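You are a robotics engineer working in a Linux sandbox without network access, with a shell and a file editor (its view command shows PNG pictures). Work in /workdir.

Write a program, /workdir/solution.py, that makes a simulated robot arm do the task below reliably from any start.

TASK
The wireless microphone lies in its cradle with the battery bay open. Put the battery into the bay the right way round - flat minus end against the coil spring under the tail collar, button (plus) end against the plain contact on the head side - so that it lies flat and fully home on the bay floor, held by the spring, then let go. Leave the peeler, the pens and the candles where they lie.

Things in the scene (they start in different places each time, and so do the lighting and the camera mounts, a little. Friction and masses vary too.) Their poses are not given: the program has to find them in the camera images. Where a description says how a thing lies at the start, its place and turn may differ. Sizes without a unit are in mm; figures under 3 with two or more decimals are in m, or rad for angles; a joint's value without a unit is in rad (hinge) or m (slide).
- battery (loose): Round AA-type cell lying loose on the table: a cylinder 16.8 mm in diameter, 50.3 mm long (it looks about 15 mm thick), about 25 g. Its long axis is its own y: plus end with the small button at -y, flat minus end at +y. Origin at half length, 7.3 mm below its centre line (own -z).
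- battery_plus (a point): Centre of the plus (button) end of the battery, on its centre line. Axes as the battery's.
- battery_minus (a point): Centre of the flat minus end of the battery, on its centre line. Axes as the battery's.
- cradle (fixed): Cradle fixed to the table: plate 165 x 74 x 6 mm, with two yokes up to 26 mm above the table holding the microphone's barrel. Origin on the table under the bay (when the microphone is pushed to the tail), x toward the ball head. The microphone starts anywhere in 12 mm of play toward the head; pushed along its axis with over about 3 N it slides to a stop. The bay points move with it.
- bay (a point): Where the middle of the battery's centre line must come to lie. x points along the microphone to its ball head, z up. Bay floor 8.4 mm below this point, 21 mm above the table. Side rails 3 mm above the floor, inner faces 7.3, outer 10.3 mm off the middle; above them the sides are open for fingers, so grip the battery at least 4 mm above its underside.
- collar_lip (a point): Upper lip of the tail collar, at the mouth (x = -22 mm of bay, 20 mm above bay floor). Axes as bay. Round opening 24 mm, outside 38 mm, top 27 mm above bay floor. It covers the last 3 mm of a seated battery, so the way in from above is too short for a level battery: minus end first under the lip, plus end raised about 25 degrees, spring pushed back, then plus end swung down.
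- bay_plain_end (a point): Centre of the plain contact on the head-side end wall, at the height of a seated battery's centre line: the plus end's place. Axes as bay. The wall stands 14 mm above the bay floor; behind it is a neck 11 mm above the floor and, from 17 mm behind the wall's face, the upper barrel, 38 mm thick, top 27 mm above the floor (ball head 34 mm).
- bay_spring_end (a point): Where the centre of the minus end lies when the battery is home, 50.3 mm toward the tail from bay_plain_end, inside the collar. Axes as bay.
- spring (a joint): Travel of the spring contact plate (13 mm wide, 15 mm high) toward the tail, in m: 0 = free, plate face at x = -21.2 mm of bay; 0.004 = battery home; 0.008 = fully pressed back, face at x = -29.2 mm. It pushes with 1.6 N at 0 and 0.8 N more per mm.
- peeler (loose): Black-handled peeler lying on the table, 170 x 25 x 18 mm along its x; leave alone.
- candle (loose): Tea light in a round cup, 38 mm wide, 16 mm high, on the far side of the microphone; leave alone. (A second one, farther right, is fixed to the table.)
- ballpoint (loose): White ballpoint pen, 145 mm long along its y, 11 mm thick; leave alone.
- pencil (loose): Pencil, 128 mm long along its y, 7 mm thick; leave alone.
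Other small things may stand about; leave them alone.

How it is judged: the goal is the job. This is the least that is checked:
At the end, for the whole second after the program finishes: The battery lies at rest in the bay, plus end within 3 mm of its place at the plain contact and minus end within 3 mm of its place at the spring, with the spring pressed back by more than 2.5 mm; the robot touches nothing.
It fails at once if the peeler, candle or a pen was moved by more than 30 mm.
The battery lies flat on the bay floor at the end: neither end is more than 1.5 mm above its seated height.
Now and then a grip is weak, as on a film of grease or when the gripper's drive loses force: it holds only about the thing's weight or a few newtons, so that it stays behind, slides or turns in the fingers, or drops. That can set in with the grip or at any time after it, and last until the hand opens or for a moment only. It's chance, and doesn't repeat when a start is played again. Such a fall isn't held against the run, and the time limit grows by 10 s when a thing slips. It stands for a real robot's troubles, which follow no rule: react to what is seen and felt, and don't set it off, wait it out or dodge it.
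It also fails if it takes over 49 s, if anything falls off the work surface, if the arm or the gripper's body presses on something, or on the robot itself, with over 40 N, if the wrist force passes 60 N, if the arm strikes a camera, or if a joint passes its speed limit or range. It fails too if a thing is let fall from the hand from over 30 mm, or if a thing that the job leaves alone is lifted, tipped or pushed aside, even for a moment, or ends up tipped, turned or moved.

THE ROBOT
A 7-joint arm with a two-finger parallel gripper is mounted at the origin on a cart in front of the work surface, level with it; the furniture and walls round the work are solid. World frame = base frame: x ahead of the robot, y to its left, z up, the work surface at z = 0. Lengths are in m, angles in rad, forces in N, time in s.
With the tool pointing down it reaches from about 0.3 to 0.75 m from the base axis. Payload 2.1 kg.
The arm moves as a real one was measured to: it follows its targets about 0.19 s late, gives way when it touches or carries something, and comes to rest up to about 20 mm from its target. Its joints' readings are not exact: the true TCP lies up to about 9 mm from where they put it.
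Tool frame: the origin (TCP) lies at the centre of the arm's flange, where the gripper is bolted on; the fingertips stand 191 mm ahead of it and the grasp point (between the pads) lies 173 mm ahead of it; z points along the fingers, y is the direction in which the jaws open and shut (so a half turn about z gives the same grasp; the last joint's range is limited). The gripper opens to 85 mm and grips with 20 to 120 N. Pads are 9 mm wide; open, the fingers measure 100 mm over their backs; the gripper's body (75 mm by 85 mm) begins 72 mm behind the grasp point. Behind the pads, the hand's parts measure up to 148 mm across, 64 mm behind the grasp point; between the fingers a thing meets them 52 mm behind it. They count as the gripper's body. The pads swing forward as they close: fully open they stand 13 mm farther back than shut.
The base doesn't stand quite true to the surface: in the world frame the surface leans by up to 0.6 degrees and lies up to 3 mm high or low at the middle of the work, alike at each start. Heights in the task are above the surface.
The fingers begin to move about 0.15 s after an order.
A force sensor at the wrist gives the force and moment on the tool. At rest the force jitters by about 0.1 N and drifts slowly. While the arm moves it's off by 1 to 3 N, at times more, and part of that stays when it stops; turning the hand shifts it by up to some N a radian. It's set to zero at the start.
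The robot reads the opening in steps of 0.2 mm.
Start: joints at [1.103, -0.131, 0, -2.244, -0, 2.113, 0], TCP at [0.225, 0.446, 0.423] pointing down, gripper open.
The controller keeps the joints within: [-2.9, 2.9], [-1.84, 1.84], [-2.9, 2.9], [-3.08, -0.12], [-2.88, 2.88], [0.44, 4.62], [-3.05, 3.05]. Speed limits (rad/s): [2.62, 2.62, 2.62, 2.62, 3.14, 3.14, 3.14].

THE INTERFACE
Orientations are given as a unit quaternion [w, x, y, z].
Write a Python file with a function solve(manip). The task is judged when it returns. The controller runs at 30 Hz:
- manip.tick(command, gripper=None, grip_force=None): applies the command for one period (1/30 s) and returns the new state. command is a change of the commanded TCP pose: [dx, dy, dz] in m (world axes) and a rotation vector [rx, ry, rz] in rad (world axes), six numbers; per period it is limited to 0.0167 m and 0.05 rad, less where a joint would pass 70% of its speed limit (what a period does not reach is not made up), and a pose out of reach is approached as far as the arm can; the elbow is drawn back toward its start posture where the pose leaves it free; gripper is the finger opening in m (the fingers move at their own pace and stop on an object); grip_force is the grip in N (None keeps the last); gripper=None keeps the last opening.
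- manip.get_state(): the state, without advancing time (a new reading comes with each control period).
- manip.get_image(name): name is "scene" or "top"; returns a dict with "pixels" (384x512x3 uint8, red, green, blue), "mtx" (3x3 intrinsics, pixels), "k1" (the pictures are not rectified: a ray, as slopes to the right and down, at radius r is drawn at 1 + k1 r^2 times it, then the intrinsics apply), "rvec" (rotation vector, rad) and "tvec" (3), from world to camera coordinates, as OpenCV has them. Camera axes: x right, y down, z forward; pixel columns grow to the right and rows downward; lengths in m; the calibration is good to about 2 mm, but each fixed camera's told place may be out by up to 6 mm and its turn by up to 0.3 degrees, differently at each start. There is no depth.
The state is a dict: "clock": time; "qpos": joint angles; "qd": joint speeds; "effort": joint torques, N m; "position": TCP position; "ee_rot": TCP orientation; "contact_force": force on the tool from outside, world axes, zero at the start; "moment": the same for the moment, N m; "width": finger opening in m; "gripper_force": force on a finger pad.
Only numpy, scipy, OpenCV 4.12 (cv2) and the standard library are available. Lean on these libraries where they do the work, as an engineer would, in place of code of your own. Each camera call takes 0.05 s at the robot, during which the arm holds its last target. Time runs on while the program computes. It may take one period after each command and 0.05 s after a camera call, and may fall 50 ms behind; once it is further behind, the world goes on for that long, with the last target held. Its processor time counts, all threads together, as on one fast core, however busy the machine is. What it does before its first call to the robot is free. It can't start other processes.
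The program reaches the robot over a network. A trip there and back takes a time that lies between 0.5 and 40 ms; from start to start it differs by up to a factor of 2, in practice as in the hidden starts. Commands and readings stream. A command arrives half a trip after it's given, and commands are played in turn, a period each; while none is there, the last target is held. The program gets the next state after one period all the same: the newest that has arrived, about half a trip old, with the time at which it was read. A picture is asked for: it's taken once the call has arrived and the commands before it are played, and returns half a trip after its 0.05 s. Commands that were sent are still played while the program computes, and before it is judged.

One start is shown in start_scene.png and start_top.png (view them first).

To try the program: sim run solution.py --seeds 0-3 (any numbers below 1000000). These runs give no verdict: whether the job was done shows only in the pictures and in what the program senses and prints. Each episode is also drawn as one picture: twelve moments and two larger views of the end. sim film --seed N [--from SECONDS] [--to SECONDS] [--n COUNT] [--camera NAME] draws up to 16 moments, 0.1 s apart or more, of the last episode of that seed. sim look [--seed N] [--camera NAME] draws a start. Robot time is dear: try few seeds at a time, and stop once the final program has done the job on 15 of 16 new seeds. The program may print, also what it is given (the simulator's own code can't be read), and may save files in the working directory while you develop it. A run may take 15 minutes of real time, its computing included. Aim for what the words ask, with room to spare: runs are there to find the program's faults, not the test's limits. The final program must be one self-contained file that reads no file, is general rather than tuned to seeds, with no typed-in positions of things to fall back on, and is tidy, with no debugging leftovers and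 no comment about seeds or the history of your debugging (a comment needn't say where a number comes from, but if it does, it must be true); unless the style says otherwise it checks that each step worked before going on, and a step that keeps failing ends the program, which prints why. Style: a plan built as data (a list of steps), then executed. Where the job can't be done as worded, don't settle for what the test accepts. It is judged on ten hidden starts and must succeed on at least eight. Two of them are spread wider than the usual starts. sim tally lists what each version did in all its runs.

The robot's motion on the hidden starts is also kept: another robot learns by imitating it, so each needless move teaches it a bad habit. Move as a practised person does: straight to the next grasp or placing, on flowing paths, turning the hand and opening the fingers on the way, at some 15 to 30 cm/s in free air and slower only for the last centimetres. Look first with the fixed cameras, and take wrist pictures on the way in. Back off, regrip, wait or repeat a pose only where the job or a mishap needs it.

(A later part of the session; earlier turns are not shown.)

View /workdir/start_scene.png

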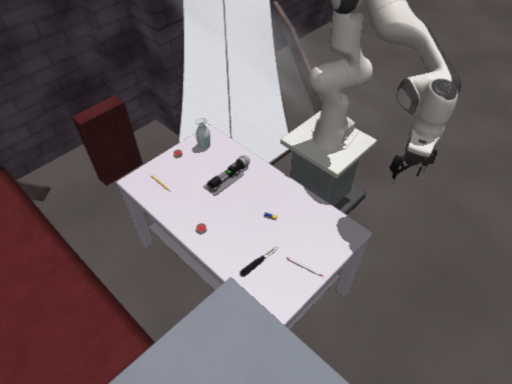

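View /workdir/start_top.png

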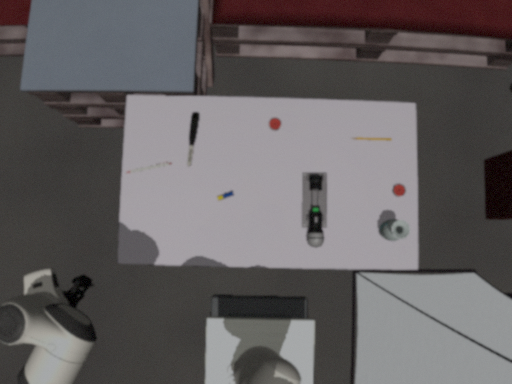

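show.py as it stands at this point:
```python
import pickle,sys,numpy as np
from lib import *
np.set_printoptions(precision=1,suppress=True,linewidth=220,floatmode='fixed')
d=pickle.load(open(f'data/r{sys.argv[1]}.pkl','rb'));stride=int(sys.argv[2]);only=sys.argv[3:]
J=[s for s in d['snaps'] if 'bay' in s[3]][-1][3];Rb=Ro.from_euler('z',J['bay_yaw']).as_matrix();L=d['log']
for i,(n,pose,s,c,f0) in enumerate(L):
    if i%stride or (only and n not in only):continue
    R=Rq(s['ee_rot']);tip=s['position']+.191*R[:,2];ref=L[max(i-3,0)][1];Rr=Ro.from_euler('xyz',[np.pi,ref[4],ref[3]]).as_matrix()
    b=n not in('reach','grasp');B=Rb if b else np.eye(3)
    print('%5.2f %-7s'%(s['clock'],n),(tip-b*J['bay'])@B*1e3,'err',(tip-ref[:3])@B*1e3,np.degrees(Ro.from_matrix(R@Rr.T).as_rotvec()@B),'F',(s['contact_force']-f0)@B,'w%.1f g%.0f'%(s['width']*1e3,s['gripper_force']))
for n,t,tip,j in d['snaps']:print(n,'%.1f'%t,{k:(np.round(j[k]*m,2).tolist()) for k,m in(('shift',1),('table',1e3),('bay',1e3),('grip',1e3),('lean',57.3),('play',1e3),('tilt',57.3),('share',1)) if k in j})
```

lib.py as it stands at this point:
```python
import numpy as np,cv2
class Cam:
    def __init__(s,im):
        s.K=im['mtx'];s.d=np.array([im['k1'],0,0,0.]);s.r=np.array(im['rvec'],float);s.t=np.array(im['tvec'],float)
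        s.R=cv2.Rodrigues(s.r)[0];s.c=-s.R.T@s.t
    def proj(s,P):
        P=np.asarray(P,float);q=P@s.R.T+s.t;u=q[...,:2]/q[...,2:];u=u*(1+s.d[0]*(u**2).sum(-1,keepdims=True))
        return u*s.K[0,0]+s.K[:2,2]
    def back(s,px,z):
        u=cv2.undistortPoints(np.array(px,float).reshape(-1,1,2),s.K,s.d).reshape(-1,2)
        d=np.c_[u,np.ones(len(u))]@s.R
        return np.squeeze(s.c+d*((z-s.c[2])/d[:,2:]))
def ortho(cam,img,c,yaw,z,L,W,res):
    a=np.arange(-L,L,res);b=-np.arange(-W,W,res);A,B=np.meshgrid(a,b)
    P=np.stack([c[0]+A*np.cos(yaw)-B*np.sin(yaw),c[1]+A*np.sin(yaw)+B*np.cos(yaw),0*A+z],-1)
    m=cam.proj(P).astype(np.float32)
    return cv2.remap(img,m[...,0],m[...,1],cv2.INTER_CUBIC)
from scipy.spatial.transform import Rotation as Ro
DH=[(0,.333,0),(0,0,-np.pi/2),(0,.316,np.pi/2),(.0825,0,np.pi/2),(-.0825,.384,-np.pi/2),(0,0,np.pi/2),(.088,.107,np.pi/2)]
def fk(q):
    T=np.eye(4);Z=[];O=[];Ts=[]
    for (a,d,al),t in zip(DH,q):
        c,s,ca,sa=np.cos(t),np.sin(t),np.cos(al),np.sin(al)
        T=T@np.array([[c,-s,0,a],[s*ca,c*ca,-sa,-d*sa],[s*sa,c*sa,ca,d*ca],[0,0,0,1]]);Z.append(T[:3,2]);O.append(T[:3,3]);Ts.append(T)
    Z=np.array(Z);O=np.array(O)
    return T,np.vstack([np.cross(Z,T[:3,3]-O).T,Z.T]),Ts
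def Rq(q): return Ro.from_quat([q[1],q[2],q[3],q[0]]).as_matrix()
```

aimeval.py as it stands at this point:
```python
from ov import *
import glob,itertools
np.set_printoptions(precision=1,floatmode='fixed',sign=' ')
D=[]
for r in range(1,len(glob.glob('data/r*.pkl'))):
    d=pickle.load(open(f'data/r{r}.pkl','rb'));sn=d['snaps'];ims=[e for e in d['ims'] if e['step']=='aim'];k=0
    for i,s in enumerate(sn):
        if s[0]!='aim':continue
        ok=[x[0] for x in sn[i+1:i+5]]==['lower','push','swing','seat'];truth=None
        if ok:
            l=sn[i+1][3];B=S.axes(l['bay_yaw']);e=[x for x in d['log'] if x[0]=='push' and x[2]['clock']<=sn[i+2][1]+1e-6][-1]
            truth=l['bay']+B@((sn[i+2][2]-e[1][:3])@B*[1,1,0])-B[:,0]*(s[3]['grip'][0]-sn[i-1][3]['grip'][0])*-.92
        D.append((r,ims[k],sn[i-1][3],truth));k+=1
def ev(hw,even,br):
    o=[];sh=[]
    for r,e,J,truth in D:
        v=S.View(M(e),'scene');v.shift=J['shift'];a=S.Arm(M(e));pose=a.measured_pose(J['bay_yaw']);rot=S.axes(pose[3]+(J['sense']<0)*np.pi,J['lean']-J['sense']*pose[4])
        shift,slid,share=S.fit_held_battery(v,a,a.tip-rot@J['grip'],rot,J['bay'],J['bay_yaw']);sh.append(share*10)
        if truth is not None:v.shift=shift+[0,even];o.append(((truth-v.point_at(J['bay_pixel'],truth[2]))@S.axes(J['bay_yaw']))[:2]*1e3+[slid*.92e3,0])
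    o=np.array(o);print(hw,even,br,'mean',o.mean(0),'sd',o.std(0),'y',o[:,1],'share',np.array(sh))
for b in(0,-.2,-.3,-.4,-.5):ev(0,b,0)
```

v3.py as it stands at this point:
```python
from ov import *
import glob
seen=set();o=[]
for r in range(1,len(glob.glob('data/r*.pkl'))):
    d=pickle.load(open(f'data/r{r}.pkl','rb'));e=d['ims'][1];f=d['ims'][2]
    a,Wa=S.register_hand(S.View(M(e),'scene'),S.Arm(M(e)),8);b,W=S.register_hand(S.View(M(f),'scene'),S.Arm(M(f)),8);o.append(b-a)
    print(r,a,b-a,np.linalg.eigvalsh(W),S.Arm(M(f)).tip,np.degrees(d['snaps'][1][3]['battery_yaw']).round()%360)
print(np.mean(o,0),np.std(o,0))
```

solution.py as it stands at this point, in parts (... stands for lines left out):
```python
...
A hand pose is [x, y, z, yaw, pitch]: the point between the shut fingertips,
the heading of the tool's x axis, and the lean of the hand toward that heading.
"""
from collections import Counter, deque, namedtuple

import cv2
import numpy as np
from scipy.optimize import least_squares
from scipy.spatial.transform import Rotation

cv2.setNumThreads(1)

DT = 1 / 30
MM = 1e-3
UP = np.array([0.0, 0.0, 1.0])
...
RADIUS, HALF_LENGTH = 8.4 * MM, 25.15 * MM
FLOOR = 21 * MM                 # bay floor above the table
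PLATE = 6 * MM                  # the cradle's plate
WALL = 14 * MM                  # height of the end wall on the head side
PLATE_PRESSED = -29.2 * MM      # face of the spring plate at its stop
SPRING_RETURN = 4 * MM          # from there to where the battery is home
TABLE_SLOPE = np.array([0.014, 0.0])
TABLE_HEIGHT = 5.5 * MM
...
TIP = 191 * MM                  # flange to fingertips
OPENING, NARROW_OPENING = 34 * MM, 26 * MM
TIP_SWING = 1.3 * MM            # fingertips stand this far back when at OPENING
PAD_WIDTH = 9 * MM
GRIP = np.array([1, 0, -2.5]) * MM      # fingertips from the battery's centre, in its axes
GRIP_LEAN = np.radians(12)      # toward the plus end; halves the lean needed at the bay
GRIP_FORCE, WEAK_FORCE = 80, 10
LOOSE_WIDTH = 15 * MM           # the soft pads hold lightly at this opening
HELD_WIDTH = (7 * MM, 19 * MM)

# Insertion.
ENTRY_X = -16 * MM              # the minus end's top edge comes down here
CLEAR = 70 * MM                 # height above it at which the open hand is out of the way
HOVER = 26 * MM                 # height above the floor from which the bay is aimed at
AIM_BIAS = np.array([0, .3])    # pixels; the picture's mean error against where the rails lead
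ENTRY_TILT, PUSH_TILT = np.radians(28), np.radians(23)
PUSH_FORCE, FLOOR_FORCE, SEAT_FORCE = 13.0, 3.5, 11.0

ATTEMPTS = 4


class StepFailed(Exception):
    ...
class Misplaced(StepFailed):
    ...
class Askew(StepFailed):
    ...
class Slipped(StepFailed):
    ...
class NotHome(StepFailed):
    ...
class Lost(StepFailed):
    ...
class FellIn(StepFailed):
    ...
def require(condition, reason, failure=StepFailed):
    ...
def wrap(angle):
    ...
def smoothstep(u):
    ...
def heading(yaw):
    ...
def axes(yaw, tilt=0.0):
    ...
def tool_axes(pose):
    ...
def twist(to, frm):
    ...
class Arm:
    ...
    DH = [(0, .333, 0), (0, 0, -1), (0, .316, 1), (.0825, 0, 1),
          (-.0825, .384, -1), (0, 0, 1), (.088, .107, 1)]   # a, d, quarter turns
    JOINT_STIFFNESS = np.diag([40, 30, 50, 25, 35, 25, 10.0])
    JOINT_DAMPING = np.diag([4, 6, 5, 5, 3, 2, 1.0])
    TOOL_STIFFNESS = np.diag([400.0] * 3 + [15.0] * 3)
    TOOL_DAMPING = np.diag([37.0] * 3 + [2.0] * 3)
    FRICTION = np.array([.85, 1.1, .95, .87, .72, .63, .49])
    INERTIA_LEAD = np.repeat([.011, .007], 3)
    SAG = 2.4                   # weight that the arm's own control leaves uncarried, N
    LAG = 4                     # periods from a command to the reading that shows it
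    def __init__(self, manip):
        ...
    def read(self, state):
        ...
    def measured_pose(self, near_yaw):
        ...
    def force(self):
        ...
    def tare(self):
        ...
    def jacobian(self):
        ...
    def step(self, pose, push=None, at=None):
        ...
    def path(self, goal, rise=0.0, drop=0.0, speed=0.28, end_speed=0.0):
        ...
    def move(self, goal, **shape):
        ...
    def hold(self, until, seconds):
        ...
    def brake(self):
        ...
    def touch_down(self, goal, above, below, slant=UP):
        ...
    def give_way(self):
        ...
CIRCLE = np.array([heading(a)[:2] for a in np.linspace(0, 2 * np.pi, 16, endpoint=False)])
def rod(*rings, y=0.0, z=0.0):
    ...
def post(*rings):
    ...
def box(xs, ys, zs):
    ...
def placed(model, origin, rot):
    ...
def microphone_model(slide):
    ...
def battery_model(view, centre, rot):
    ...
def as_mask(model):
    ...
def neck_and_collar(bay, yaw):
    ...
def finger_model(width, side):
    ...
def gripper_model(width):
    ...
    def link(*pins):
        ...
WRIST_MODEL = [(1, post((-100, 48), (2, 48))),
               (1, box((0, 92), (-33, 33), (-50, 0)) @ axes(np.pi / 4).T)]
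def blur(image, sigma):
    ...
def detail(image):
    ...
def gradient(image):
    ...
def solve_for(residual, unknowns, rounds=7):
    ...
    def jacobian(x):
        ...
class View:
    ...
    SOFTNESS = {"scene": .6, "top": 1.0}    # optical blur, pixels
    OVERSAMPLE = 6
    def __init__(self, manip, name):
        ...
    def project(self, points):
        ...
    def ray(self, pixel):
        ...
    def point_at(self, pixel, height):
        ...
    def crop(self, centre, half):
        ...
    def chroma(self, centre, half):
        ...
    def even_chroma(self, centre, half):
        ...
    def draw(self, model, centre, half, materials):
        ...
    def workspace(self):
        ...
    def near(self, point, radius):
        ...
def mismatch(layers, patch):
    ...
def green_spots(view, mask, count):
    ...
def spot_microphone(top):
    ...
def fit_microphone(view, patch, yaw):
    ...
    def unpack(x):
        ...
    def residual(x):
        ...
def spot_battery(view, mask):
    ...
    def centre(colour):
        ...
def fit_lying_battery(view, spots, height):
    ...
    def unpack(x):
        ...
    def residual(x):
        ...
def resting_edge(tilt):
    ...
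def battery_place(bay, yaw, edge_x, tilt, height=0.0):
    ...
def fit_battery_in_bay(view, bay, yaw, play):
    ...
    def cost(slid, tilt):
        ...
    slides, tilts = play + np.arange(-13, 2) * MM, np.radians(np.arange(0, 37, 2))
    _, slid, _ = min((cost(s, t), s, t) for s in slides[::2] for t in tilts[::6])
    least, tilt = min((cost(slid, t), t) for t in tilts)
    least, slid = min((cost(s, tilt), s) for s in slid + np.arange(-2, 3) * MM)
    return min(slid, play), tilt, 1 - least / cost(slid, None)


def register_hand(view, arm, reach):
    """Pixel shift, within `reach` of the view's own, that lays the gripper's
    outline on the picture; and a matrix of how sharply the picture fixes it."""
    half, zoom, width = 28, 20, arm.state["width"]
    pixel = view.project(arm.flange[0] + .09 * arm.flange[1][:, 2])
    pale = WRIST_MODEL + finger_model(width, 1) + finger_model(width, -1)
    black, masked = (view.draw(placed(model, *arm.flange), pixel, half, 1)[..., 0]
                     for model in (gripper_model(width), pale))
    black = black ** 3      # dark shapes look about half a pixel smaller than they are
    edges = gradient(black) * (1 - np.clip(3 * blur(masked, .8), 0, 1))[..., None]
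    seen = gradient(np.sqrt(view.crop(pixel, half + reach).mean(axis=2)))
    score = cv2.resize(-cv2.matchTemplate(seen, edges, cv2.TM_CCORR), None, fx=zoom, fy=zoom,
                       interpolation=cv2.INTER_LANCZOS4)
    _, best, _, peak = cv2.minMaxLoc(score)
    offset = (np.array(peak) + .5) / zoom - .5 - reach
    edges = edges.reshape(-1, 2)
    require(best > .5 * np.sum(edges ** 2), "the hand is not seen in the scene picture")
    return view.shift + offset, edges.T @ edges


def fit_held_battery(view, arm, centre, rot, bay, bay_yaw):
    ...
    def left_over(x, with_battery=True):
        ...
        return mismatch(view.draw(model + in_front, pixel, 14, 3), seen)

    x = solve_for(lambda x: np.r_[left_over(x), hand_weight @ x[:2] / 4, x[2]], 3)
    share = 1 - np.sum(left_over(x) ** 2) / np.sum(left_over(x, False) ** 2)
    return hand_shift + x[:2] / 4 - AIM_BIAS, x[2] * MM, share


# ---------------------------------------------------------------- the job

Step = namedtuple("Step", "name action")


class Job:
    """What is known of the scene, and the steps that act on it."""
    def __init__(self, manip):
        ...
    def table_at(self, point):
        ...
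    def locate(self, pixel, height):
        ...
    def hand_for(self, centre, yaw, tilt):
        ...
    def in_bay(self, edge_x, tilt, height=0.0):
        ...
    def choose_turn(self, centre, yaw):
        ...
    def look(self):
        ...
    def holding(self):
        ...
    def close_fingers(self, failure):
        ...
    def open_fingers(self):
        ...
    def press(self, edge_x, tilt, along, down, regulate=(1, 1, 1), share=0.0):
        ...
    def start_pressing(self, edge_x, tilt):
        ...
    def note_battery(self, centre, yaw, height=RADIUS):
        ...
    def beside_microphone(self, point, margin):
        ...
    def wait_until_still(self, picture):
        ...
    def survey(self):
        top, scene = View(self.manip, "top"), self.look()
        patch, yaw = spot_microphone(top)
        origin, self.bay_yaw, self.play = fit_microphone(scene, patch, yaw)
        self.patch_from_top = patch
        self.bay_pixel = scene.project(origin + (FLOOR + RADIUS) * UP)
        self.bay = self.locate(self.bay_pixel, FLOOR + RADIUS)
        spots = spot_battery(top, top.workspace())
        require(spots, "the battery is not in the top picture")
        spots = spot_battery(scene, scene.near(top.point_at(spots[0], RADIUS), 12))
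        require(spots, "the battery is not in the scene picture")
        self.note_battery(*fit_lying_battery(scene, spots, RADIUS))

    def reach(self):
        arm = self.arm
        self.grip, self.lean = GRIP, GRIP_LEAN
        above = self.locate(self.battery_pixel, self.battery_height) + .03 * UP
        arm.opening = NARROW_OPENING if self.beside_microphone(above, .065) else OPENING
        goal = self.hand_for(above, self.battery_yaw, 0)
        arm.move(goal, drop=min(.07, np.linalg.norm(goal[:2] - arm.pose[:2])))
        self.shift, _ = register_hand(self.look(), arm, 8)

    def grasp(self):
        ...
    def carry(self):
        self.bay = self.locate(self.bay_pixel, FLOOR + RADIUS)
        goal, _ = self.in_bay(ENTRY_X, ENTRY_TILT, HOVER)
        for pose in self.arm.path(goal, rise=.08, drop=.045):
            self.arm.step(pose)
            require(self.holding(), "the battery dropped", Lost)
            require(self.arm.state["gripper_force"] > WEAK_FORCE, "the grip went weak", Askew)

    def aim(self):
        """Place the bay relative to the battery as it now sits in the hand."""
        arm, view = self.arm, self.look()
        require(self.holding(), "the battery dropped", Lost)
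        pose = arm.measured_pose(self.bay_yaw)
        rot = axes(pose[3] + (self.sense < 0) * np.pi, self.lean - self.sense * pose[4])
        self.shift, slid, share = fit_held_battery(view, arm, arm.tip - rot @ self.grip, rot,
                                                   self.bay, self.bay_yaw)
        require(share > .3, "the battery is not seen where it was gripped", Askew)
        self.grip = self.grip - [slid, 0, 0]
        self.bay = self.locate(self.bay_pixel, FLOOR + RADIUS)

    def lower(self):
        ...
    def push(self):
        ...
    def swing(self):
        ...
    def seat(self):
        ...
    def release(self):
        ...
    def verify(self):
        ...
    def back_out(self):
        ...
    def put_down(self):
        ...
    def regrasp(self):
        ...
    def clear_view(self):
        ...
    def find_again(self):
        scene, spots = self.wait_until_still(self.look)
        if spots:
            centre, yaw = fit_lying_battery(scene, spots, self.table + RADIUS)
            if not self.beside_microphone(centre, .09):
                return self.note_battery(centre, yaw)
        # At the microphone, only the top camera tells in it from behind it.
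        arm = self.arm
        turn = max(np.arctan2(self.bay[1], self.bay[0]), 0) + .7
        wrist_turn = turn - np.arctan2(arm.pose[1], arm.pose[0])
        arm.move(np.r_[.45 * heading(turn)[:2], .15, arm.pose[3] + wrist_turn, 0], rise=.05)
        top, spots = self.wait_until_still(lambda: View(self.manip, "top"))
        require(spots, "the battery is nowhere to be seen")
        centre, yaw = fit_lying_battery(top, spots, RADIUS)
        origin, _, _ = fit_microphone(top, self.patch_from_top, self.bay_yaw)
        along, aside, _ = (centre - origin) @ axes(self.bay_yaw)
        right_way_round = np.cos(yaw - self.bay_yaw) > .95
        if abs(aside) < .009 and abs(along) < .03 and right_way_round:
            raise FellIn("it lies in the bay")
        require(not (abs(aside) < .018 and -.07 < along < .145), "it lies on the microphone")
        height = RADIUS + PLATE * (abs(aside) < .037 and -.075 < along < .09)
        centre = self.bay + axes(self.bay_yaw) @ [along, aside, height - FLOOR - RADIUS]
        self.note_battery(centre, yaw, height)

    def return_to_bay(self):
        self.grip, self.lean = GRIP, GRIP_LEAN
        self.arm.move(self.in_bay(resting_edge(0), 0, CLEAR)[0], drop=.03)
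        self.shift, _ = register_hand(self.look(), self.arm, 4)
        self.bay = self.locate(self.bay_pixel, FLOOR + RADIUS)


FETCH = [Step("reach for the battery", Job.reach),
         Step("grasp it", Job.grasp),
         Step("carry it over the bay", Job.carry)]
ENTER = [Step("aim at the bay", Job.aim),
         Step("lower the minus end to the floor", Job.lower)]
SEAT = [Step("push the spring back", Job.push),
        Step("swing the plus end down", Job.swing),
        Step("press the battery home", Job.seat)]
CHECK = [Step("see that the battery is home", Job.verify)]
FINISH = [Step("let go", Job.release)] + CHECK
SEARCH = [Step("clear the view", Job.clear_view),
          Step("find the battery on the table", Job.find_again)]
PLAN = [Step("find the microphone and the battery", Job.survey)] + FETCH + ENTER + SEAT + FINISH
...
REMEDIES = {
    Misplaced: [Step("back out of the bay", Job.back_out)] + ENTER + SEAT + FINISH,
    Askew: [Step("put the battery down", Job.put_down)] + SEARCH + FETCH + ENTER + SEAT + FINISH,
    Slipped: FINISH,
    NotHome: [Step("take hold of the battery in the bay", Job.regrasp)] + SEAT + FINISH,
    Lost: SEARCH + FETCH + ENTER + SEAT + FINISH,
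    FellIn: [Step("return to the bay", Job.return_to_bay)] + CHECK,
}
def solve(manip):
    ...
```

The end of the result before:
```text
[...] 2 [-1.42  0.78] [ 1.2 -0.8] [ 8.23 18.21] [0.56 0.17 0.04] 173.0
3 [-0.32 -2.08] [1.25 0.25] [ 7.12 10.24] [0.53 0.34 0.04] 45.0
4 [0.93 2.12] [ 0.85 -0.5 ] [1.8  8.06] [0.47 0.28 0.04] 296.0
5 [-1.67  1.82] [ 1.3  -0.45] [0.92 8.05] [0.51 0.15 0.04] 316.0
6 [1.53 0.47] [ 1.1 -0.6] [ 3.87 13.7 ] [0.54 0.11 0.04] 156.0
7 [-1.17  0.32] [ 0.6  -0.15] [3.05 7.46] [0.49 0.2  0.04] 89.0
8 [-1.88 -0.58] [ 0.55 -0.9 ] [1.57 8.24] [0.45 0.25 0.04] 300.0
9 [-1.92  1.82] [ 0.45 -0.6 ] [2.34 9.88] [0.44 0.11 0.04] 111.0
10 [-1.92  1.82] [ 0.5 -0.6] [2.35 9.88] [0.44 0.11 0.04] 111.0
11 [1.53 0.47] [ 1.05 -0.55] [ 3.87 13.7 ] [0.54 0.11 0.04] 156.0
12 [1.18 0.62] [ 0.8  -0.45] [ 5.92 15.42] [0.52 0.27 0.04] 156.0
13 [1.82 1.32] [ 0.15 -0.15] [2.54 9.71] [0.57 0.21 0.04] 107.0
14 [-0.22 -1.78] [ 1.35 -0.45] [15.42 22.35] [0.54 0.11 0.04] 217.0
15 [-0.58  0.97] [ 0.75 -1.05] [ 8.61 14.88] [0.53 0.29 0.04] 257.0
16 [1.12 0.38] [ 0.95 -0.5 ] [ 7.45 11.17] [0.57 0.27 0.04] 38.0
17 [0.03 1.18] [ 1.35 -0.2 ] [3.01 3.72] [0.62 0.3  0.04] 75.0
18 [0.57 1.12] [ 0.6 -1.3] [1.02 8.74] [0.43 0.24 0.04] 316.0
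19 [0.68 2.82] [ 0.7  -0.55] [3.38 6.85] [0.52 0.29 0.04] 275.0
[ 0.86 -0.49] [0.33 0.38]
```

```bash
cd /workdir; python3 - <<'E'
exec(open('/workdir/ed.py').read())
between("def register_hand","# ---------------------------------------------------------------- the job",'''def outline_misfit(view, arm):
    """Pixel shifts around the view's own, and for each how badly the gripper's
    outline lies on the picture (scaled like a chi-square)."""
    half, reach, zoom, width = 28, 8, 10, arm.state["width"]
    pixel = view.project(arm.flange[0] + .09 * arm.flange[1][:, 2])
    pale = WRIST_MODEL + finger_model(width, 1) + finger_model(width, -1)
    black, masked = (view.draw(placed(model, *arm.flange), pixel, half, 1)[..., 0]
                     for model in (gripper_model(width), pale))
    black = black ** 3      # dark shapes look about half a pixel smaller than they are
    edges = gradient(black) * (1 - np.clip(3 * blur(masked, .8), 0, 1))[..., None]
    seen = gradient(np.sqrt(view.crop(pixel, half + reach).mean(axis=2)))
    score = cv2.resize(-cv2.matchTemplate(seen, edges, cv2.TM_CCORR), None, fx=zoom, fy=zoom,
                       interpolation=cv2.INTER_LANCZOS4)
    offsets = (np.arange(len(score)) + .5) / zoom - .5 - reach
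    misfit = 40 * (1 - score / max(score.max(), np.sum(edges ** 2), 1))
    return view.shift + np.dstack(np.meshgrid(offsets, offsets)), misfit


def register_hand(view, arm, doubt):
    """The camera's pixel shift as the gripper shows it; `doubt` is that of the view's own."""
    shifts, misfit = outline_misfit(view, arm)
    surprise = np.minimum(np.sum((shifts - view.shift) ** 2, axis=2) / doubt ** 2, 12)
    return shifts.reshape(-1, 2)[np.argmin(misfit + surprise)]


def fit_held_battery(view, arm, centre, rot, bay, bay_yaw):
    """The camera's pixel shift as hand and battery show it together, how far the battery
    sits from `centre` along its axis, and the share of the colour seen that it accounts for."""
    known_shift, bay_pixel, pixel = view.shift, view.project(bay), view.project(centre)
    shifts, misfit = outline_misfit(view, arm)
    outline = RectBivariateSpline(shifts[0, :, 0], shifts[:, 0, 1], misfit.T, kx=1, ky=1)
    seen = view.chroma(pixel, 14)
    width, near_side = arm.state["width"], np.sign((view.origin - centre) @ arm.flange[1][:, 1])
    in_front = placed(as_mask(gripper_model(width) + finger_model(width, near_side)), *arm.flange)

    def left_over(offset, slid):
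        view.shift = known_shift + offset
        model, _ = neck_and_collar(view.point_at(bay_pixel, bay[2]), bay_yaw)
        if slid is not None:
            model += battery_model(view, centre + slid * rot[:, 0], rot) + in_front
        return np.sum(mismatch(view.draw(model, pixel, 14, 3), seen) ** 2)

    def cost(x):        # shift in pixels, slide in units of 4 mm
        colour = 55 * left_over(x[:2], 4 * MM * x[2]) / unexplained
        return colour + outline.ev(*known_shift + x[:2]) + x @ (x * [.4, .4, 1.5])

    unexplained = left_over(np.zeros(2), None)
    start = min(([u, v, 0.0] for u in range(-2, 4) for v in range(-2, 4)),
                key=lambda x: cost(np.array(x)))
    x = minimize(cost, start, method="Nelder-Mead", options={
        "initial_simplex": start + .6 * np.eye(4, 3), "xatol": .04, "fatol": .1, "maxfev": 90}).x
    share = 1 - left_over(x[:2], 4 * MM * x[2]) / unexplained
    return known_shift + x[:2] - AIM_BIAS, 4 * MM * x[2], share


''')
rep("from scipy.optimize import least_squares","from scipy.interpolate import RectBivariateSpline\nfrom scipy.optimize import least_squares, minimize")
rep("self.shift, _ = register_hand(self.look(), arm, 8)","self.shift = register_hand(self.look(), arm, 1)")
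rep("self.shift, _ = register_hand(self.look(), self.arm, 4)","self.shift = register_hand(self.look(), self.arm, 1.5)")
rep('''        self.note_battery(*fit_lying_battery(scene, spots, RADIUS))
''','''        self.note_battery(*fit_lying_battery(scene, spots, RADIUS))
        self.shift = register_hand(scene, self.arm, 3)
''')
rep('''        self.shift, slid, share = fit_held_battery(view, arm, arm.tip - rot @ self.grip, rot,
                                                   self.bay, self.bay_yaw)''','''        bay = self.locate(self.bay_pixel, FLOOR + RADIUS)
        shift, slid, share = fit_held_battery(view, arm, arm.tip - rot @ self.grip, rot,
                                              bay, self.bay_yaw)''')
rep("        self.grip = self.grip - [slid, 0, 0]\n","        self.shift, self.grip = shift, self.grip - [slid, 0, 0]\n")
rep('''        centre = self.bay + axes(self.bay_yaw) @ [along, aside, height - FLOOR - RADIUS]
''','''        bay = self.locate(self.bay_pixel, FLOOR + RADIUS)
        centre = bay + axes(self.bay_yaw) @ [along, aside, height - FLOOR - RADIUS]
''')
save()
E
cat >> aimeval.py <<'E'
E
sed -i '$d' aimeval.py; sed -i "s/sh.append(share\*10)/sh.append(share*10);print(r,shift-J['shift'],round(slid*1e3,1),round(share,2))/" aimeval.py; echo 'import time;t=time.time();ev(0,0,0);print((time.time()-t)/len(D))' >> aimeval.py
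sed -i "s/shift=\[0,even\]//; s/truth=l\['bay'\]/truth=l['bay']/" aimeval.py; OMP_NUM_THREADS=1 python3 aimeval.py
```

```text
1 [ 0.3  1.1] -0.8 0.91
2 [ 0.7  0.5] -0.1 0.84
3 [-0.2  0.1] -0.0 0.77
4 [ 1.0  1.5] 1.3 0.82
5 [ 1.3  0.4] 2.1 0.82
6 [ 0.5  0.5] 0.3 0.73
7 [ 1.1  0.6] -0.8 0.64
8 [ 0.8  1.5] 2.8 0.79
9 [ 1.9  0.1] -1.0 0.65
10 [ 1.8  0.1] -0.9 0.71
11 [ 0.7  0.3] 0.2 0.73
12 [ 0.1  0.7] -0.2 -0.0
12 [ 0.5  1.8] 1.1 0.8
13 [-0.0  1.6] 1.5 0.87
14 [ 0.4  1.1] 1.8 0.85
14 [-0.1  0.4] -0.2 0.84
15 [ 0.9  0.9] 0.7 0.7
16 [ 0.3  0.9] 2.6 0.75
17 [ 0.7 -0.3] 1.7 0.88
17 [-0.1 -1.0] -0.9 0.75
17 [-0.6  0.9] 1.3 0.78
18 [ 0.9  2.9] 1.0 0.54
19 [ 1.0 -0.2] 2.7 0.77
0 0 0 mean [-2.3  0.5] sd [ 1.0  1.1] y [ 0.9  0.6 -0.0  0.6  1.4  0.1  0.6  2.6 -0.4  1.2 -1.8 -0.2  0.7  2.3 -1.2] share [ 9.1  8.4  7.7  8.2  8.2  7.3  6.4  7.9  6.5  7.1  7.3 -0.0  8.0  8.7  8.5  8.4  7.0  7.5  8.8  7.5  7.8  5.4  7.7]
0.08403742831686269
```

```bash
cd /workdir; python3 - <<'E'
exec(open('/workdir/ed.py').read())
between("AIM_BIAS =","ENTRY_TILT, PUSH_TILT =","");rep(" - AIM_BIAS","");save()
E
sed -i "s/;print(r,shift.*//; \$d" aimeval.py; cat >> aimeval.py <<'E'
src=open('solution.py').read()
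for cw,pr,er in itertools.product((30,55,100,200),('.4, .4','.15, .15'),(3,2)):
    exec(src.replace('55 * left',f'{cw} * left').replace('[.4, .4,',f'[{pr},').replace('black ** 3',f'black ** {er}'),S.__dict__);print(cw,pr,er,end=' ');ev(0,0,0)
E
OMP_NUM_THREADS=1 python3 aimeval.py | sed 's/share.*//'
```

```text
30 .4, .4 3 0 0 0 mean [-3.1 -0.1] sd [ 0.8  1.4] y [-0.4  0.1 -0.8 -0.4  1.8 -1.2  1.1  2.3 -0.2  0.5 -3.3 -1.5  0.3  1.3 -1.6] 
30 .4, .4 2 0 0 0 mean [-3.1  0.2] sd [ 0.9  1.3] y [ 0.4  0.4 -0.7 -0.3  2.0 -0.6  0.9  2.5  0.1  0.7 -2.5 -0.9  0.3  2.2 -1.3] 
30 .15, .15 3 0 0 0 mean [-3.2 -0.4] sd [ 0.8  1.3] y [-0.5  0.0 -1.0 -0.9  1.5 -1.3  0.5  1.7 -0.4  0.5 -3.4 -1.5  0.2  0.8 -1.6] 
30 .15, .15 2 0 0 0 mean [-3.1 -0.0] sd [ 0.9  1.2] y [ 0.4  0.2 -0.7 -0.4  1.8 -1.3  0.7  2.0 -0.1  0.6 -2.8 -1.0  0.3  1.3 -1.3] 
55 .4, .4 3 0 0 0 mean [-3.2 -0.6] sd [ 0.7  1.2] y [-0.6 -0.4 -1.3 -0.8  1.3 -1.3 -0.2  1.4 -0.6 -0.3 -3.2 -1.8 -0.7  0.8 -1.7] 
55 .4, .4 2 0 0 0 mean [-3.1 -0.4] sd [ 0.9  1.2] y [-0.2 -0.4 -0.7 -0.8  1.4 -1.3  0.2  1.6 -0.5 -0.1 -2.9 -1.7 -0.8  1.0 -1.5] 
55 .15, .15 3 0 0 0 mean [-3.2 -0.8] sd [ 0.7  1.1] y [-0.7 -0.8 -1.3 -1.1  0.9 -1.3 -0.5  1.4 -0.5 -0.7 -3.4 -2.0 -0.8  0.1 -1.7] 
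55 .15, .15 2 0 0 0 mean [-3.1 -0.5] sd [ 0.8  1.1] y [-0.5 -0.3 -0.7 -1.1  1.4 -1.0 -0.1  1.5 -0.5 -0.3 -3.3 -1.6 -0.7  0.5 -1.7] 
100 .4, .4 3 0 0 0 mean [-3.1 -1.0] sd [ 0.7  1.1] y [-0.6 -1.2 -0.9 -1.2  1.0 -1.9 -1.2  1.1 -0.6 -0.8 -3.5 -1.7 -1.2 -0.0 -2.0] 
100 .4, .4 2 0 0 0 mean [-3.0 -0.9] sd [ 0.8  1.1] y [-0.6 -1.0 -1.1 -1.0  1.0 -1.5 -1.1  1.1 -0.4 -0.6 -3.3 -1.7 -1.1  0.0 -1.7] 
100 .15, .15 3 0 0 0 mean [-3.0 -1.0] sd [ 0.8  1.1] y [-0.6 -1.3 -1.2 -1.7  0.9 -1.7 -1.3  1.0 -0.6 -0.8 -3.5 -1.7 -1.3  0.0 -2.1] 
100 .15, .15 2 0 0 0 mean [-3.0 -0.9] sd [ 0.8  1.1] y [-0.6 -1.2 -1.1 -1.5  0.9 -1.6 -1.1  1.1 -0.6 -0.7 -3.4 -1.7 -1.2 -0.0 -1.4] 
200 .4, .4 3 0 0 0 mean [-3.0 -1.2] sd [ 0.7  1.2] y [-1.1 -1.4 -0.9 -1.8  0.8 -1.7 -1.3  1.2 -0.6 -1.4 -4.2 -1.8 -1.6 -0.0 -2.0] 
200 .4, .4 2 0 0 0 mean [-3.1 -1.2] sd [ 0.7  1.2] y [-0.8 -1.4 -1.0 -1.8  0.9 -1.7 -1.6  1.2 -0.6 -1.4 -4.1 -1.8 -1.6 -0.3 -2.0] 
200 .15, .15 3 0 0 0 mean [-3.0 -1.3] sd [ 0.7  1.2] y [-1.1 -1.3 -1.2 -1.9  0.9 -1.8 -1.6  1.2 -0.8 -1.7 -4.2 -1.8 -1.5 -0.3 -2.0] 
200 .15, .15 2 0 0 0 mean [-3.1 -1.2] sd [ 0.7  1.2] y [-1.1 -1.4 -1.0 -1.8  0.9 -1.8 -1.9  1.2 -0.6 -1.7 -4.1 -1.8 -1.6 -0.1 -2.0]
```

```bash
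cd /workdir; python3 - <<'E'
exec(open('/workdir/ed.py').read())
rep("55 * left","70 * left");rep("[.4, .4,","[.2, .2,");rep("ENTRY_X = -16","ENTRY_X = -17");save()
import pickle,numpy as np
for r in(1,7,9,16,18,19):
    L=pickle.load(open(f'data/r{r}.pkl','rb'))['log'];V=np.array([l[2]['qd'] for l in L]);i,j=np.unravel_index(abs(V).argmax(),V.shape);C=np.array([l[3] for l in L])
    print(r,L[i][0],L[i][2]['clock'],V[i].round(2),abs(V).max(0).round(2),(np.linalg.norm(C[:,3:],axis=1)>.0489).sum(),(np.linalg.norm(C[:,:3],axis=1)>.0159).sum(), abs(np.array([l[2]['qpos'][6] for l in L])).max())
E
python3 show.py 19 3 reach carry | head -50
```

```text
1 carry 6.425 [-0.56 -0.21  0.06 -0.17  0.47  0.01 -2.11] [0.59 0.68 0.16 0.71 0.5  1.03 2.11] 0 0 2.542750098497696
7 carry 5.6833 [-0.48 -0.33 -0.   -0.23  0.5  -0.   -2.12] [0.53 0.59 0.31 0.6  0.63 0.91 2.12] 1 2 2.2270636755510713
9 carry 5.3917 [-0.23  0.04  0.    0.44  0.68 -0.49 -2.09] [0.5  0.59 0.28 0.93 0.77 0.85 2.09] 0 9 1.9568488907103463
16 carry 6.7 [-0.63 -0.18  0.13 -0.17  0.35 -0.01 -2.03] [0.63 0.69 0.57 0.89 0.72 1.04 2.03] 0 0 2.8602267444207135
18 reach 1.4917 [-0.31  0.5  -0.25  0.12  0.56  0.12 -2.  ] [0.48 0.71 0.48 1.01 0.58 1.09 2.  ] 0 2 2.305683517135974
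19 swing 8.4667 [-0.52  0.04  0.91 -0.03  2.2   0.51 -1.9 ] [0.66 0.86 0.98 1.11 2.2  1.76 2.17] 3 1 2.083534049536142
 0.32 reach   [225.2 445.6 229.8] err [0.0 0.0 0.1] [ 0.0 -0.0 -0.0] F [0.2 0.0 0.1] w85.5 g0
 0.42 reach   [225.1 445.6 229.8] err [0.0 0.0 0.1] [ 0.0 -0.0 -0.0] F [-0.0  0.1  0.1] w85.5 g0
 0.52 reach   [227.1 445.7 229.8] err [0.4 0.9 0.7] [ 0.1 -0.0 -0.0] F [-0.5  1.0 -0.4] w75.8 g0
 0.62 reach   [234.4 443.9 227.9] err [1.6 2.2 1.2] [ 0.5 -0.1  0.2] F [-0.9  1.0 -0.1] w60.7 g0
 0.72 reach   [247.5 437.6 222.7] err [2.4 2.3 1.1] [ 0.6 -0.1  0.3] F [-0.8  0.1  0.8] w45.8 g0
 0.82 reach   [265.7 427.0 215.3] err [2.6 1.1 1.3] [ 0.7 -0.0  0.3] F [-0.8  1.1 -0.8] w34.1 g0
 0.92 reach   [287.7 414.2 206.3] err [ 2.4 -0.4  1.9] [ 0.5 -0.1  0.2] F [ 0.8 -0.7 -0.8] w34.0 g0
 1.02 reach   [310.5 401.4 196.1] err [ 2.1 -1.2  2.1] [ 0.3 -0.3  0.1] F [ 0.6 -1.5  0.5] w34.0 g0
 1.12 reach   [331.0 390.8 185.1] err [-0.4  0.1  1.8] [ 0.3  0.1 -0.0] F [0.8 1.0 0.6] w34.0 g0
 1.22 reach   [352.4 380.3 173.8] err [-1.8  1.5  1.4] [ 0.5  0.3 -0.0] F [ 0.0 -0.8  1.3] w34.0 g0
 1.32 reach   [374.5 368.2 161.6] err [-2.5  1.1  0.6] [ 0.5  0.3 -0.1] F [ 0.8  0.2 -1.6] w34.0 g0
 1.42 reach   [396.3 355.3 149.5] err [-3.2 -0.1  0.3] [ 0.5  0.3 -0.1] F [ 1.4 -0.6  0.4] w34.0 g0
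 1.52 reach   [419.0 344.0 138.5] err [-2.8  0.1  1.7] [ 0.4  0.2 -0.2] F [ 2.1 -0.4  0.2] w34.0 g0
 1.62 reach   [441.7 333.5 126.8] err [-2.1  0.9  3.1] [ 0.4  0.1 -0.2] F [0.6 1.1 0.1] w34.0 g0
 1.72 reach   [464.3 321.9 113.5] err [-1.1  0.6  3.7] [ 0.2 -0.0 -0.2] F [0.7 1.2 0.5] w34.0 g0
 1.82 reach   [485.6 310.3  98.2] err [-0.7 -0.3  3.5] [ 0.0 -0.1 -0.2] F [ 1.0 -1.1 -0.1] w34.0 g0
 1.92 reach   [504.0 300.4  81.0] err [-1.0 -0.5  2.8] [-0.2 -0.1 -0.2] F [ 3.5  1.5 -0.9] w34.0 g0
 2.02 reach   [516.6 293.4  63.5] err [-1.6 -0.6  1.0] [-0.4 -0.0 -0.3] F [ 2.6  1.1 -1.5] w34.0 g0
 2.12 reach   [522.6 289.8  48.7] err [-2.0 -1.0 -1.3] [-0.5  0.1 -0.4] F [ 2.8  0.8 -1.9] w34.0 g0
 2.22 reach   [524.2 289.0  40.2] err [-1.9 -1.0 -2.7] [-0.5  0.2 -0.4] F [ 1.8  0.7 -1.9] w34.0 g0
 4.28 carry   [-153.0 -191.1  -21.5] err [-1.5  0.2  0.8] [-0.0  0.2  0.1] F [ 0.7 -0.3  1.4] w10.7 g80
 4.38 carry   [-152.7 -190.3  -21.7] err [-1.2  1.0  0.3] [ 0.2  0.1 -0.0] F [ 0.9 -0.2  0.6] w10.7 g80
 4.47 carry   [-152.7 -189.3  -19.8] err [-1.3  1.8 -1.1] [ 0.3 -0.0 -0.2] F [ 1.0  0.5 -0.1] w10.7 g80
 4.58 carry   [-151.4 -187.0  -11.9] err [-1.5  2.5 -2.6] [ 0.3 -0.2 -0.2] F [-0.1 -0.3 -0.7] w10.7 g80
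 4.67 carry   [-146.2 -179.7    2.5] err [-2.1  3.3 -2.8] [ 0.4 -0.3 -0.1] F [ 1.1 -1.2 -0.2] w10.7 g80
 4.78 carry   [-134.5 -166.1   19.5] err [-2.6  3.5 -1.1] [ 0.4 -0.3 -0.0] F [ 1.2 -1.4  1.8] w10.7 g80
 4.88 carry   [-118.0 -148.9   34.5] err [-2.3  2.6  1.2] [ 0.2 -0.2 -0.0] F [1.3 0.5 1.4] w10.7 g80
 4.97 carry   [ -99.7 -130.6   45.4] err [-1.7  1.3  2.7] [-0.2  0.0  0.0] F [1.8 0.1 1.9] w10.7 g80
 5.08 carry   [ -80.9 -111.1   52.2] err [-1.0  0.5  2.7] [-0.3  0.1  0.0] F [ 2.2 -1.4  1.2] w10.7 g80
 5.17 carry   [-62.1 -91.6  56.0] err [-0.6 -0.4  1.8] [-0.4  0.2  0.0] F [ 3.2 -0.8  3.5] w10.7 g80
 5.28 carry   [-43.6 -71.3  57.8] err [-0.8 -0.8  0.7] [-0.5  0.3 -0.0] F [ 4.4 -1.5  0.8] w10.7 g80
 5.38 carry   [-25.2 -50.0  57.9] err [-1.1 -0.3  0.2] [-0.5  0.4 -0.1] F [ 5.5 -1.3  1.8] w10.7 g80
 5.47 carry   [ -8.0 -29.7  56.2] err [-1.7  0.2  0.5] [-0.5  0.7  0.0] F [ 4.0 -0.9  0.7] w10.7 g80
 5.58 carry   [  5.7 -13.6  52.0] err [-2.1  0.6  1.4] [-0.3  1.0  0.2] F [ 5.0 -0.3  3.0] w10.7 g80
 5.67 carry   [14.0 -4.1 45.1] err [-2.0  1.1  2.1] [0.1 0.9 0.3] F [ 5.3 -0.6  2.1] w10.7 g80
 5.78 carry   [16.3 -2.5 38.3] err [-1.8  0.3  1.7] [0.1 0.7 0.3] F [ 5.4 -1.2  2.2] w10.7 g80
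survey 0.1 {'shift': [0.0, 0.0], 'table': 5.5, 'bay': [454.09, 56.95, 33.57], 'play': 5.43}
reach 2.3 {'shift': [1.38, 2.28], 'table': 5.5, 'bay': [454.09, 56.95, 33.57], 'grip': [1.0, 0.0, -2.5], 'lean': 12.0, 'play': 5.43}
grasp 4.2 {'shift': [1.38, 2.28], 'table': 5.42, 'bay': [454.09, 56.95, 33.57], 'grip': [-0.71, 0.0, -2.19], 'lean': 12.26, 'play': 5.43}
carry 5.8 {'shift': [1.38, 2.28], 'table': 5.42, 'bay': [449.41, 45.35, 33.42], 'grip': [-0.71, 0.0, -2.19], 'lean': 29.45, 'play': 5.43}
aim 5.9 {'shift': [2.47, 2.11], 'table': 5.42, 'bay': [453.02, 43.01, 33.47], 'grip': [-4.05, 0.0, -2.19], 'lean': 29.45, 'play': 5.43}
lower 6.8 {'shift': [2.47, 2.11], 'table': 5.42, 'bay': [452.85, 42.85, 33.2], 'grip': [-4.05, 0.0, -2.19], 'lean': 29.45, 'play': 5.43}
push 7.9 {'shift': [2.47, 2.11], 'table': 5.42, 'bay': [452.85, 42.85, 33.2], 'grip': [-4.05, 0.0, -2.19], 'lean': 29.45, 'play': 5.43, 'tilt': 23.0}
swing 8.9 {'shift': [2.47, 2.11], 'table': 5.42, 'bay': [452.85, 42.85, 33.2], 'grip': [-4.05, 0.0, -2.19], 'lean': 29.45, 'play': 5.43, 'tilt': 23.0}
seat 9.7 {'shift': [2.47, 2.11], 'table': 5.42, 'bay': [452.85, 42.85, 33.2], 'grip': [-4.05, 0.0, -2.19], 'lean': 29.45, 'play': 5.43, 'tilt': 23.0}
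release 10.6 {'shift': [2.24, 2.04], 'table': 5.42, 'bay': [452.48, 43.71, 33.2], 'grip': [-4.05, 0.0, -2.19], 'lean': 29.45, 'play': 5.43, 'tilt': 23.0}
verify 10.7 {'shift': [2.24, 2.04], 'table': 5.42, 'bay': [457.48, 45.83, 33.2], 'grip': [-4.05, 0.0, -2.19], 'lean': 29.45, 'play': 0.0, 'tilt': 10.0}
```

```bash
cd /workdir; python3 - <<'E'
import pickle,numpy as np
from lib import *
np.set_printoptions(precision=2,suppress=True,linewidth=200)
for r in range(1,20):
    L=pickle.load(open(f'data/r{r}.pkl','rb'))['log'];Q=np.array([l[2]['qpos'] for l in L]);sv=[np.linalg.svd(fk(q)[1])[1][-1] for q in Q];i=Q[:,5].argmax();print(r,L[i][0],Q[i],'minsv %.3f'%min(sv),L[int(np.argmin(sv))][0])
for l in L[::3]:
    if l[0] in('swing','seat','release'):print(l[0],l[2]['qpos'],l[2]['qd'],'%.3f'%np.linalg.svd(fk(l[2]['qpos'])[1])[1][-1])
E
python3 show.py 19 2 swing seat | head -30
```

```text
1 release [-0.23  0.31 -0.03 -2.35 -0.02  2.87  0.09] minsv 0.179 lower
2 release [ 0.01  0.24 -0.02 -2.47  0.08  2.92 -0.14] minsv 0.173 release
3 release [ 0.15  0.21 -0.08 -2.51 -0.12  2.92  0.33] minsv 0.152 grasp
4 release [ 0.03  0.38 -0.13 -2.23 -0.    2.82  0.23] minsv 0.164 lower
5 release [-0.07  0.39  0.06 -2.19  0.3   2.72 -1.02] minsv 0.171 lower
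6 release [ 0.16  0.12 -0.15 -2.65 -0.34  2.96  0.71] minsv 0.116 after
7 release [-0.22  0.23  0.08 -2.46  0.28  2.88 -0.7 ] minsv 0.169 after
8 after [-0.05  0.35 -0.03 -2.25  0.04  2.81 -0.05] minsv 0.150 lower
9 grasp [ 0.43  0.2  -0.12 -2.56 -0.48  2.73  1.95] minsv 0.162 push
10 grasp [ 0.43  0.2  -0.12 -2.56 -0.48  2.73  1.96] minsv 0.154 regrasp
11 seat [ 0.15  0.13 -0.15 -2.65 -0.33  2.96  0.7 ] minsv 0.127 seat
12 grasp [ 0.75  0.44 -0.24 -2.21 -0.18  2.76  1.12] minsv 0.124 reach
13 grasp [ 0.08  0.28 -0.13 -2.47 -0.43  2.89  1.14] minsv 0.124 lower
14 grasp [ 0.31  0.37 -0.08 -2.34  0.46  2.88 -0.85] minsv 0.148 reach
15 seat [-0.13  0.44 -0.05 -2.13 -0.02  2.78  0.17] minsv 0.144 release
16 release [-0.19  0.37 -0.05 -2.24  0.09  2.83 -0.12] minsv 0.152 grasp
17 back_out [ 0.01  0.44 -0.02 -2.09  0.11  2.66  2.68] minsv 0.126 grasp
18 seat [-0.08  0.54 -0.1  -1.95  0.    2.69  0.24] minsv 0.116 lower
19 swing [-0.13  0.14  0.39 -2.61  1.64  3.15 -1.8 ] minsv 0.039 seat
swing [ 0.24  0.1  -0.13 -2.62  0.14  2.82 -0.42] [-0.07 -0.    0.06  0.   -0.    0.   -0.  ] 0.165
swing [ 0.23  0.1  -0.12 -2.62  0.14  2.82 -0.42] [-0.07 -0.    0.07 -0.01  0.06  0.02 -0.02] 0.166
swing [ 0.22  0.1  -0.11 -2.63  0.18  2.84 -0.45] [-0.18 -0.    0.23 -0.19  0.69  0.41 -0.6 ] 0.157
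swing [ 0.19  0.1  -0.07 -2.65  0.27  2.9  -0.53] [-0.27 -0.01  0.41 -0.3   1.25  0.7  -1.07] 0.132
swing [ 0.16  0.1  -0.02 -2.68  0.43  2.97 -0.67] [-0.4  -0.03  0.7  -0.27  1.94  0.71 -1.65] 0.098
swing [ 0.12  0.1   0.06 -2.7   0.64  3.03 -0.85] [-0.49  0.01  0.87 -0.1   2.18  0.57 -1.86] 0.072
swing [ 0.06  0.1   0.15 -2.7   0.86  3.08 -1.04] [-0.6   0.08  0.97  0.06  2.2   0.46 -1.94] 0.056
swing [-0.    0.11  0.25 -2.69  1.08  3.12 -1.24] [-0.66  0.14  0.93  0.23  2.19  0.29 -2.04] 0.047
swing [-0.07  0.13  0.33 -2.66  1.3   3.14 -1.45] [-0.58  0.13  0.69  0.31  2.18  0.13 -2.13] 0.042
swing [-0.11  0.14  0.38 -2.63  1.51  3.15 -1.67] [-0.33  0.1   0.3   0.34  2.13 -0.   -2.16] 0.040
seat [-0.13  0.15  0.39 -2.6   1.69  3.15 -1.85] [-0.03  0.06 -0.    0.2   1.25  0.01 -1.31] 0.039
seat [-0.13  0.15  0.39 -2.59  1.75  3.14 -1.91] [-0.   -0.   -0.05  0.03  0.29 -0.06 -0.26] 0.039
seat [-0.13  0.15  0.38 -2.58  1.81  3.13 -1.97] [ 0.   -0.   -0.15  0.06  0.56 -0.2  -0.68] 0.042
seat [-0.13  0.15  0.36 -2.58  1.85  3.11 -2.02] [ 0.1  -0.03 -0.21 -0.01  0.25 -0.18 -0.38] 0.046
seat [-0.11  0.14  0.34 -2.58  1.86  3.1  -2.05] [ 0.23 -0.01 -0.23  0.    0.1  -0.03 -0.19] 0.048
seat [-0.08  0.14  0.32 -2.58  1.87  3.1  -2.07] [ 0.27 -0.01 -0.26 -0.    0.1  -0.01 -0.18] 0.048
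seat [-0.06  0.14  0.29 -2.58  1.88  3.1  -2.08] [ 0.24 -0.01 -0.25 -0.    0.05 -0.04 -0.08] 0.049
seat [-0.03  0.14  0.27 -2.58  1.88  3.1  -2.08] [ 0.23 -0.01 -0.23 -0.    0.01 -0.02 -0.  ] 0.050
release [-0.01  0.14  0.25 -2.58  1.88  3.1  -2.08] [ 0.21 -0.02 -0.22 -0.02  0.   -0.   -0.  ] 0.050
release [ 0.01  0.14  0.23 -2.59  1.88  3.09 -2.08] [ 0.17 -0.03 -0.17 -0.03 -0.   -0.04  0.  ] 0.050
release [ 0.02  0.14  0.21 -2.59  1.88  3.09 -2.08] [ 0.14 -0.   -0.19 -0.    0.    0.01  0.  ] 0.051
release [ 0.04  0.14  0.19 -2.59  1.88  3.09 -2.08] [ 0.12 -0.   -0.17 -0.    0.   -0.03  0.  ] 0.051
release [ 0.04  0.13  0.18 -2.59  1.87  3.09 -2.08] [ 0.04 -0.09 -0.08 -0.07 -0.55 -0.03  0.34] 0.052
release [ 0.05  0.11  0.17 -2.61  1.76  3.08 -1.98] [ 0.03 -0.42 -0.03 -0.33 -1.63 -0.06  1.56] 0.052
release [ 0.05  0.05  0.17 -2.65  1.57  3.08 -1.79] [ 0.01 -0.74  0.   -0.53 -2.03 -0.14  2.08] 0.052
release [ 0.05 -0.03  0.17 -2.71  1.37  3.06 -1.59] [ 0.   -0.86 -0.   -0.54 -1.69 -0.25  1.79] 0.054
release [ 0.05 -0.11  0.17 -2.76  1.25  3.03 -1.45] [ 0.   -0.66  0.   -0.41 -0.9  -0.2   0.96] 0.058
release [ 0.05 -0.16  0.17 -2.79  1.18  3.02 -1.39] [-0.   -0.24  0.   -0.18 -0.41 -0.    0.41] 0.059
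 7.97 swing   [-6.4 -0.8  2.9] err [-0.8 -1.7 -2.7] [ 0.1 -0.1  0.1] F [12.2 -0.1  2.4] w10.7 g80
 8.03 swing   [-6.5 -0.7  2.9] err [-0.8 -1.7 -2.6] [ 0.0 -0.1  0.1] F [12.7 -0.4  2.5] w10.7 g80
 8.10 swing   [-6.6 -1.1  2.5] err [-1.0 -2.0 -3.0] [-0.2  0.0 -0.1] F [13.6  0.4  2.2] w10.7 g80
 8.17 swing   [-6.7 -1.6  1.3] err [-1.0 -2.6 -3.9] [-0.5  0.2 -0.1] F [13.7  0.6  2.5] w10.7 g80
 8.23 swing   [-6.8 -2.2 -0.2] err [-1.1 -3.1 -4.9] [-0.8  0.4 -0.2] F [14.9  1.8  6.5] w10.7 g81
 8.30 swing   [-6.9 -2.2 -0.4] err [-1.1 -3.1 -4.7] [-1.0  0.6 -0.2] F [14.2  1.1  4.3] w10.7 g80
 8.37 swing   [-7.0 -2.3 -0.3] err [-1.1 -3.2 -3.9] [-1.0  0.6 -0.2] F [12.0  0.2  2.3] w10.7 g80
 8.43 swing   [-7.0 -2.4  0.0] err [-0.9 -3.3 -2.9] [-0.8  0.3 -0.1] F [ 9.3 -0.0 -2.5] w10.7 g80
 8.50 swing   [-7.1 -2.6  0.3] err [-0.7 -3.5 -1.8] [-0.5 -0.5 -0.0] F [ 7.8 -0.4 -2.2] w10.7 g80
 8.57 swing   [-6.8 -2.5  0.5] err [-0.2 -3.4 -0.8] [ 0.0 -1.5  0.1] F [ 6.9 -0.0 -1.9] w10.7 g80
 8.63 swing   [-7.1 -2.4  0.6] err [-0.1 -3.3  0.2] [ 0.4 -2.7  0.2] F [ 7.6 -0.2 -0.5] w10.7 g80
 8.70 swing   [-7.3 -2.3  0.5] err [-0.1 -3.3  0.8] [ 0.6 -3.8  0.3] F [10.3 -0.8  2.8] w10.7 g81
 8.77 swing   [-7.3 -2.1  0.5] err [ 0.2 -3.0  1.5] [ 0.7 -4.7  0.3] F [10.5 -0.3  3.2] w10.7 g81
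 8.83 swing   [-7.4 -1.9  0.6] err [ 0.4 -2.9  2.1] [ 0.6 -5.3  0.3] F [10.7 -0.3  3.5] w10.7 g81
 8.90 swing   [-7.3 -1.6  0.5] err [ 0.7 -2.5  2.4] [ 0.6 -5.5  0.2] F [11.9 -2.9  4.6] w10.7 g81
 8.97 seat    [-7.4 -1.6  0.5] err [ 0.7 -2.5  2.6] [ 0.7 -5.6  0.2] F [12.7 -2.3  4.2] w10.7 g81
 9.03 seat    [-7.3 -1.9  0.3] err [ 0.8 -2.8  2.5] [ 0.5 -5.5  0.2] F [9.7 1.2 8.4] w10.7 g81
 9.10 seat    [-7.1 -1.9  0.2] err [ 0.6 -2.8  2.4] [ 0.3 -5.1  0.0] F [4.4 1.9 3.4] w14.5 g25
 9.17 seat    [-6.8 -1.4 -0.4] err [-0.2 -2.3  1.8] [-0.0 -4.7  0.1] F [ 3.9 -0.9  3.6] w15.1 g18
 9.23 seat    [-5.5 -0.5 -1.4] err [-0.2 -1.4  0.8] [-0.2 -4.4  0.4] F [ 4.2 -4.3 12.8] w15.1 g19
 9.30 seat    [-5.4 -0.5 -1.5] err [-1.0 -1.4  0.7] [-0.2 -4.2  0.6] F [ 0.5 -2.1 10.3] w15.1 g19
 9.37 seat    [-5.1 -0.5 -1.5] err [-1.0 -1.4  0.7] [-0.0 -4.1  0.9] F [ 0.4 -1.3 12.6] w15.1 g19
 9.43 seat    [-4.7 -0.5 -1.6] err [-0.6 -1.4  0.6] [ 0.3 -4.1  1.2] F [-0.8 -1.1 14.8] w15.1 g19
 9.50 seat    [-4.5 -0.5 -1.6] err [-0.4 -1.4  0.6] [ 0.5 -4.1  1.5] F [-0.5 -1.2 15.2] w15.1 g19
 9.57 seat    [-4.6 -0.5 -1.6] err [-0.5 -1.4  0.6] [ 0.5 -4.0  1.7] F [ 2.0 -2.5 16.3] w15.1 g19
 9.63 seat    [-4.6 -0.3 -1.5] err [-0.5 -1.3  0.6] [ 0.6 -4.0  1.7] F [ 1.8 -3.6 14.2] w15.1 g19
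 9.70 seat    [-4.5  0.0 -1.4] err [-0.4 -0.9  0.8] [ 0.7 -4.0  1.7] F [ 1.7 -4.3  9.0] w15.1 g19
survey 0.1 {'shift': [0.0, 0.0], 'table': 5.5, 'bay': [454.09, 56.95, 33.57], 'play': 5.43}
reach 2.3 {'shift': [1.38, 2.28], 'table': 5.5, 'bay': [454.09, 56.95, 33.57], 'grip': [1.0, 0.0, -2.5], 'lean': 12.0, 'play': 5.43}
grasp 4.2 {'shift': [1.38, 2.28], 'table': 5.42, 'bay': [454.09, 56.95, 33.57], 'grip': [-0.71, 0.0, -2.19], 'lean': 12.26, 'play': 5.43}
```

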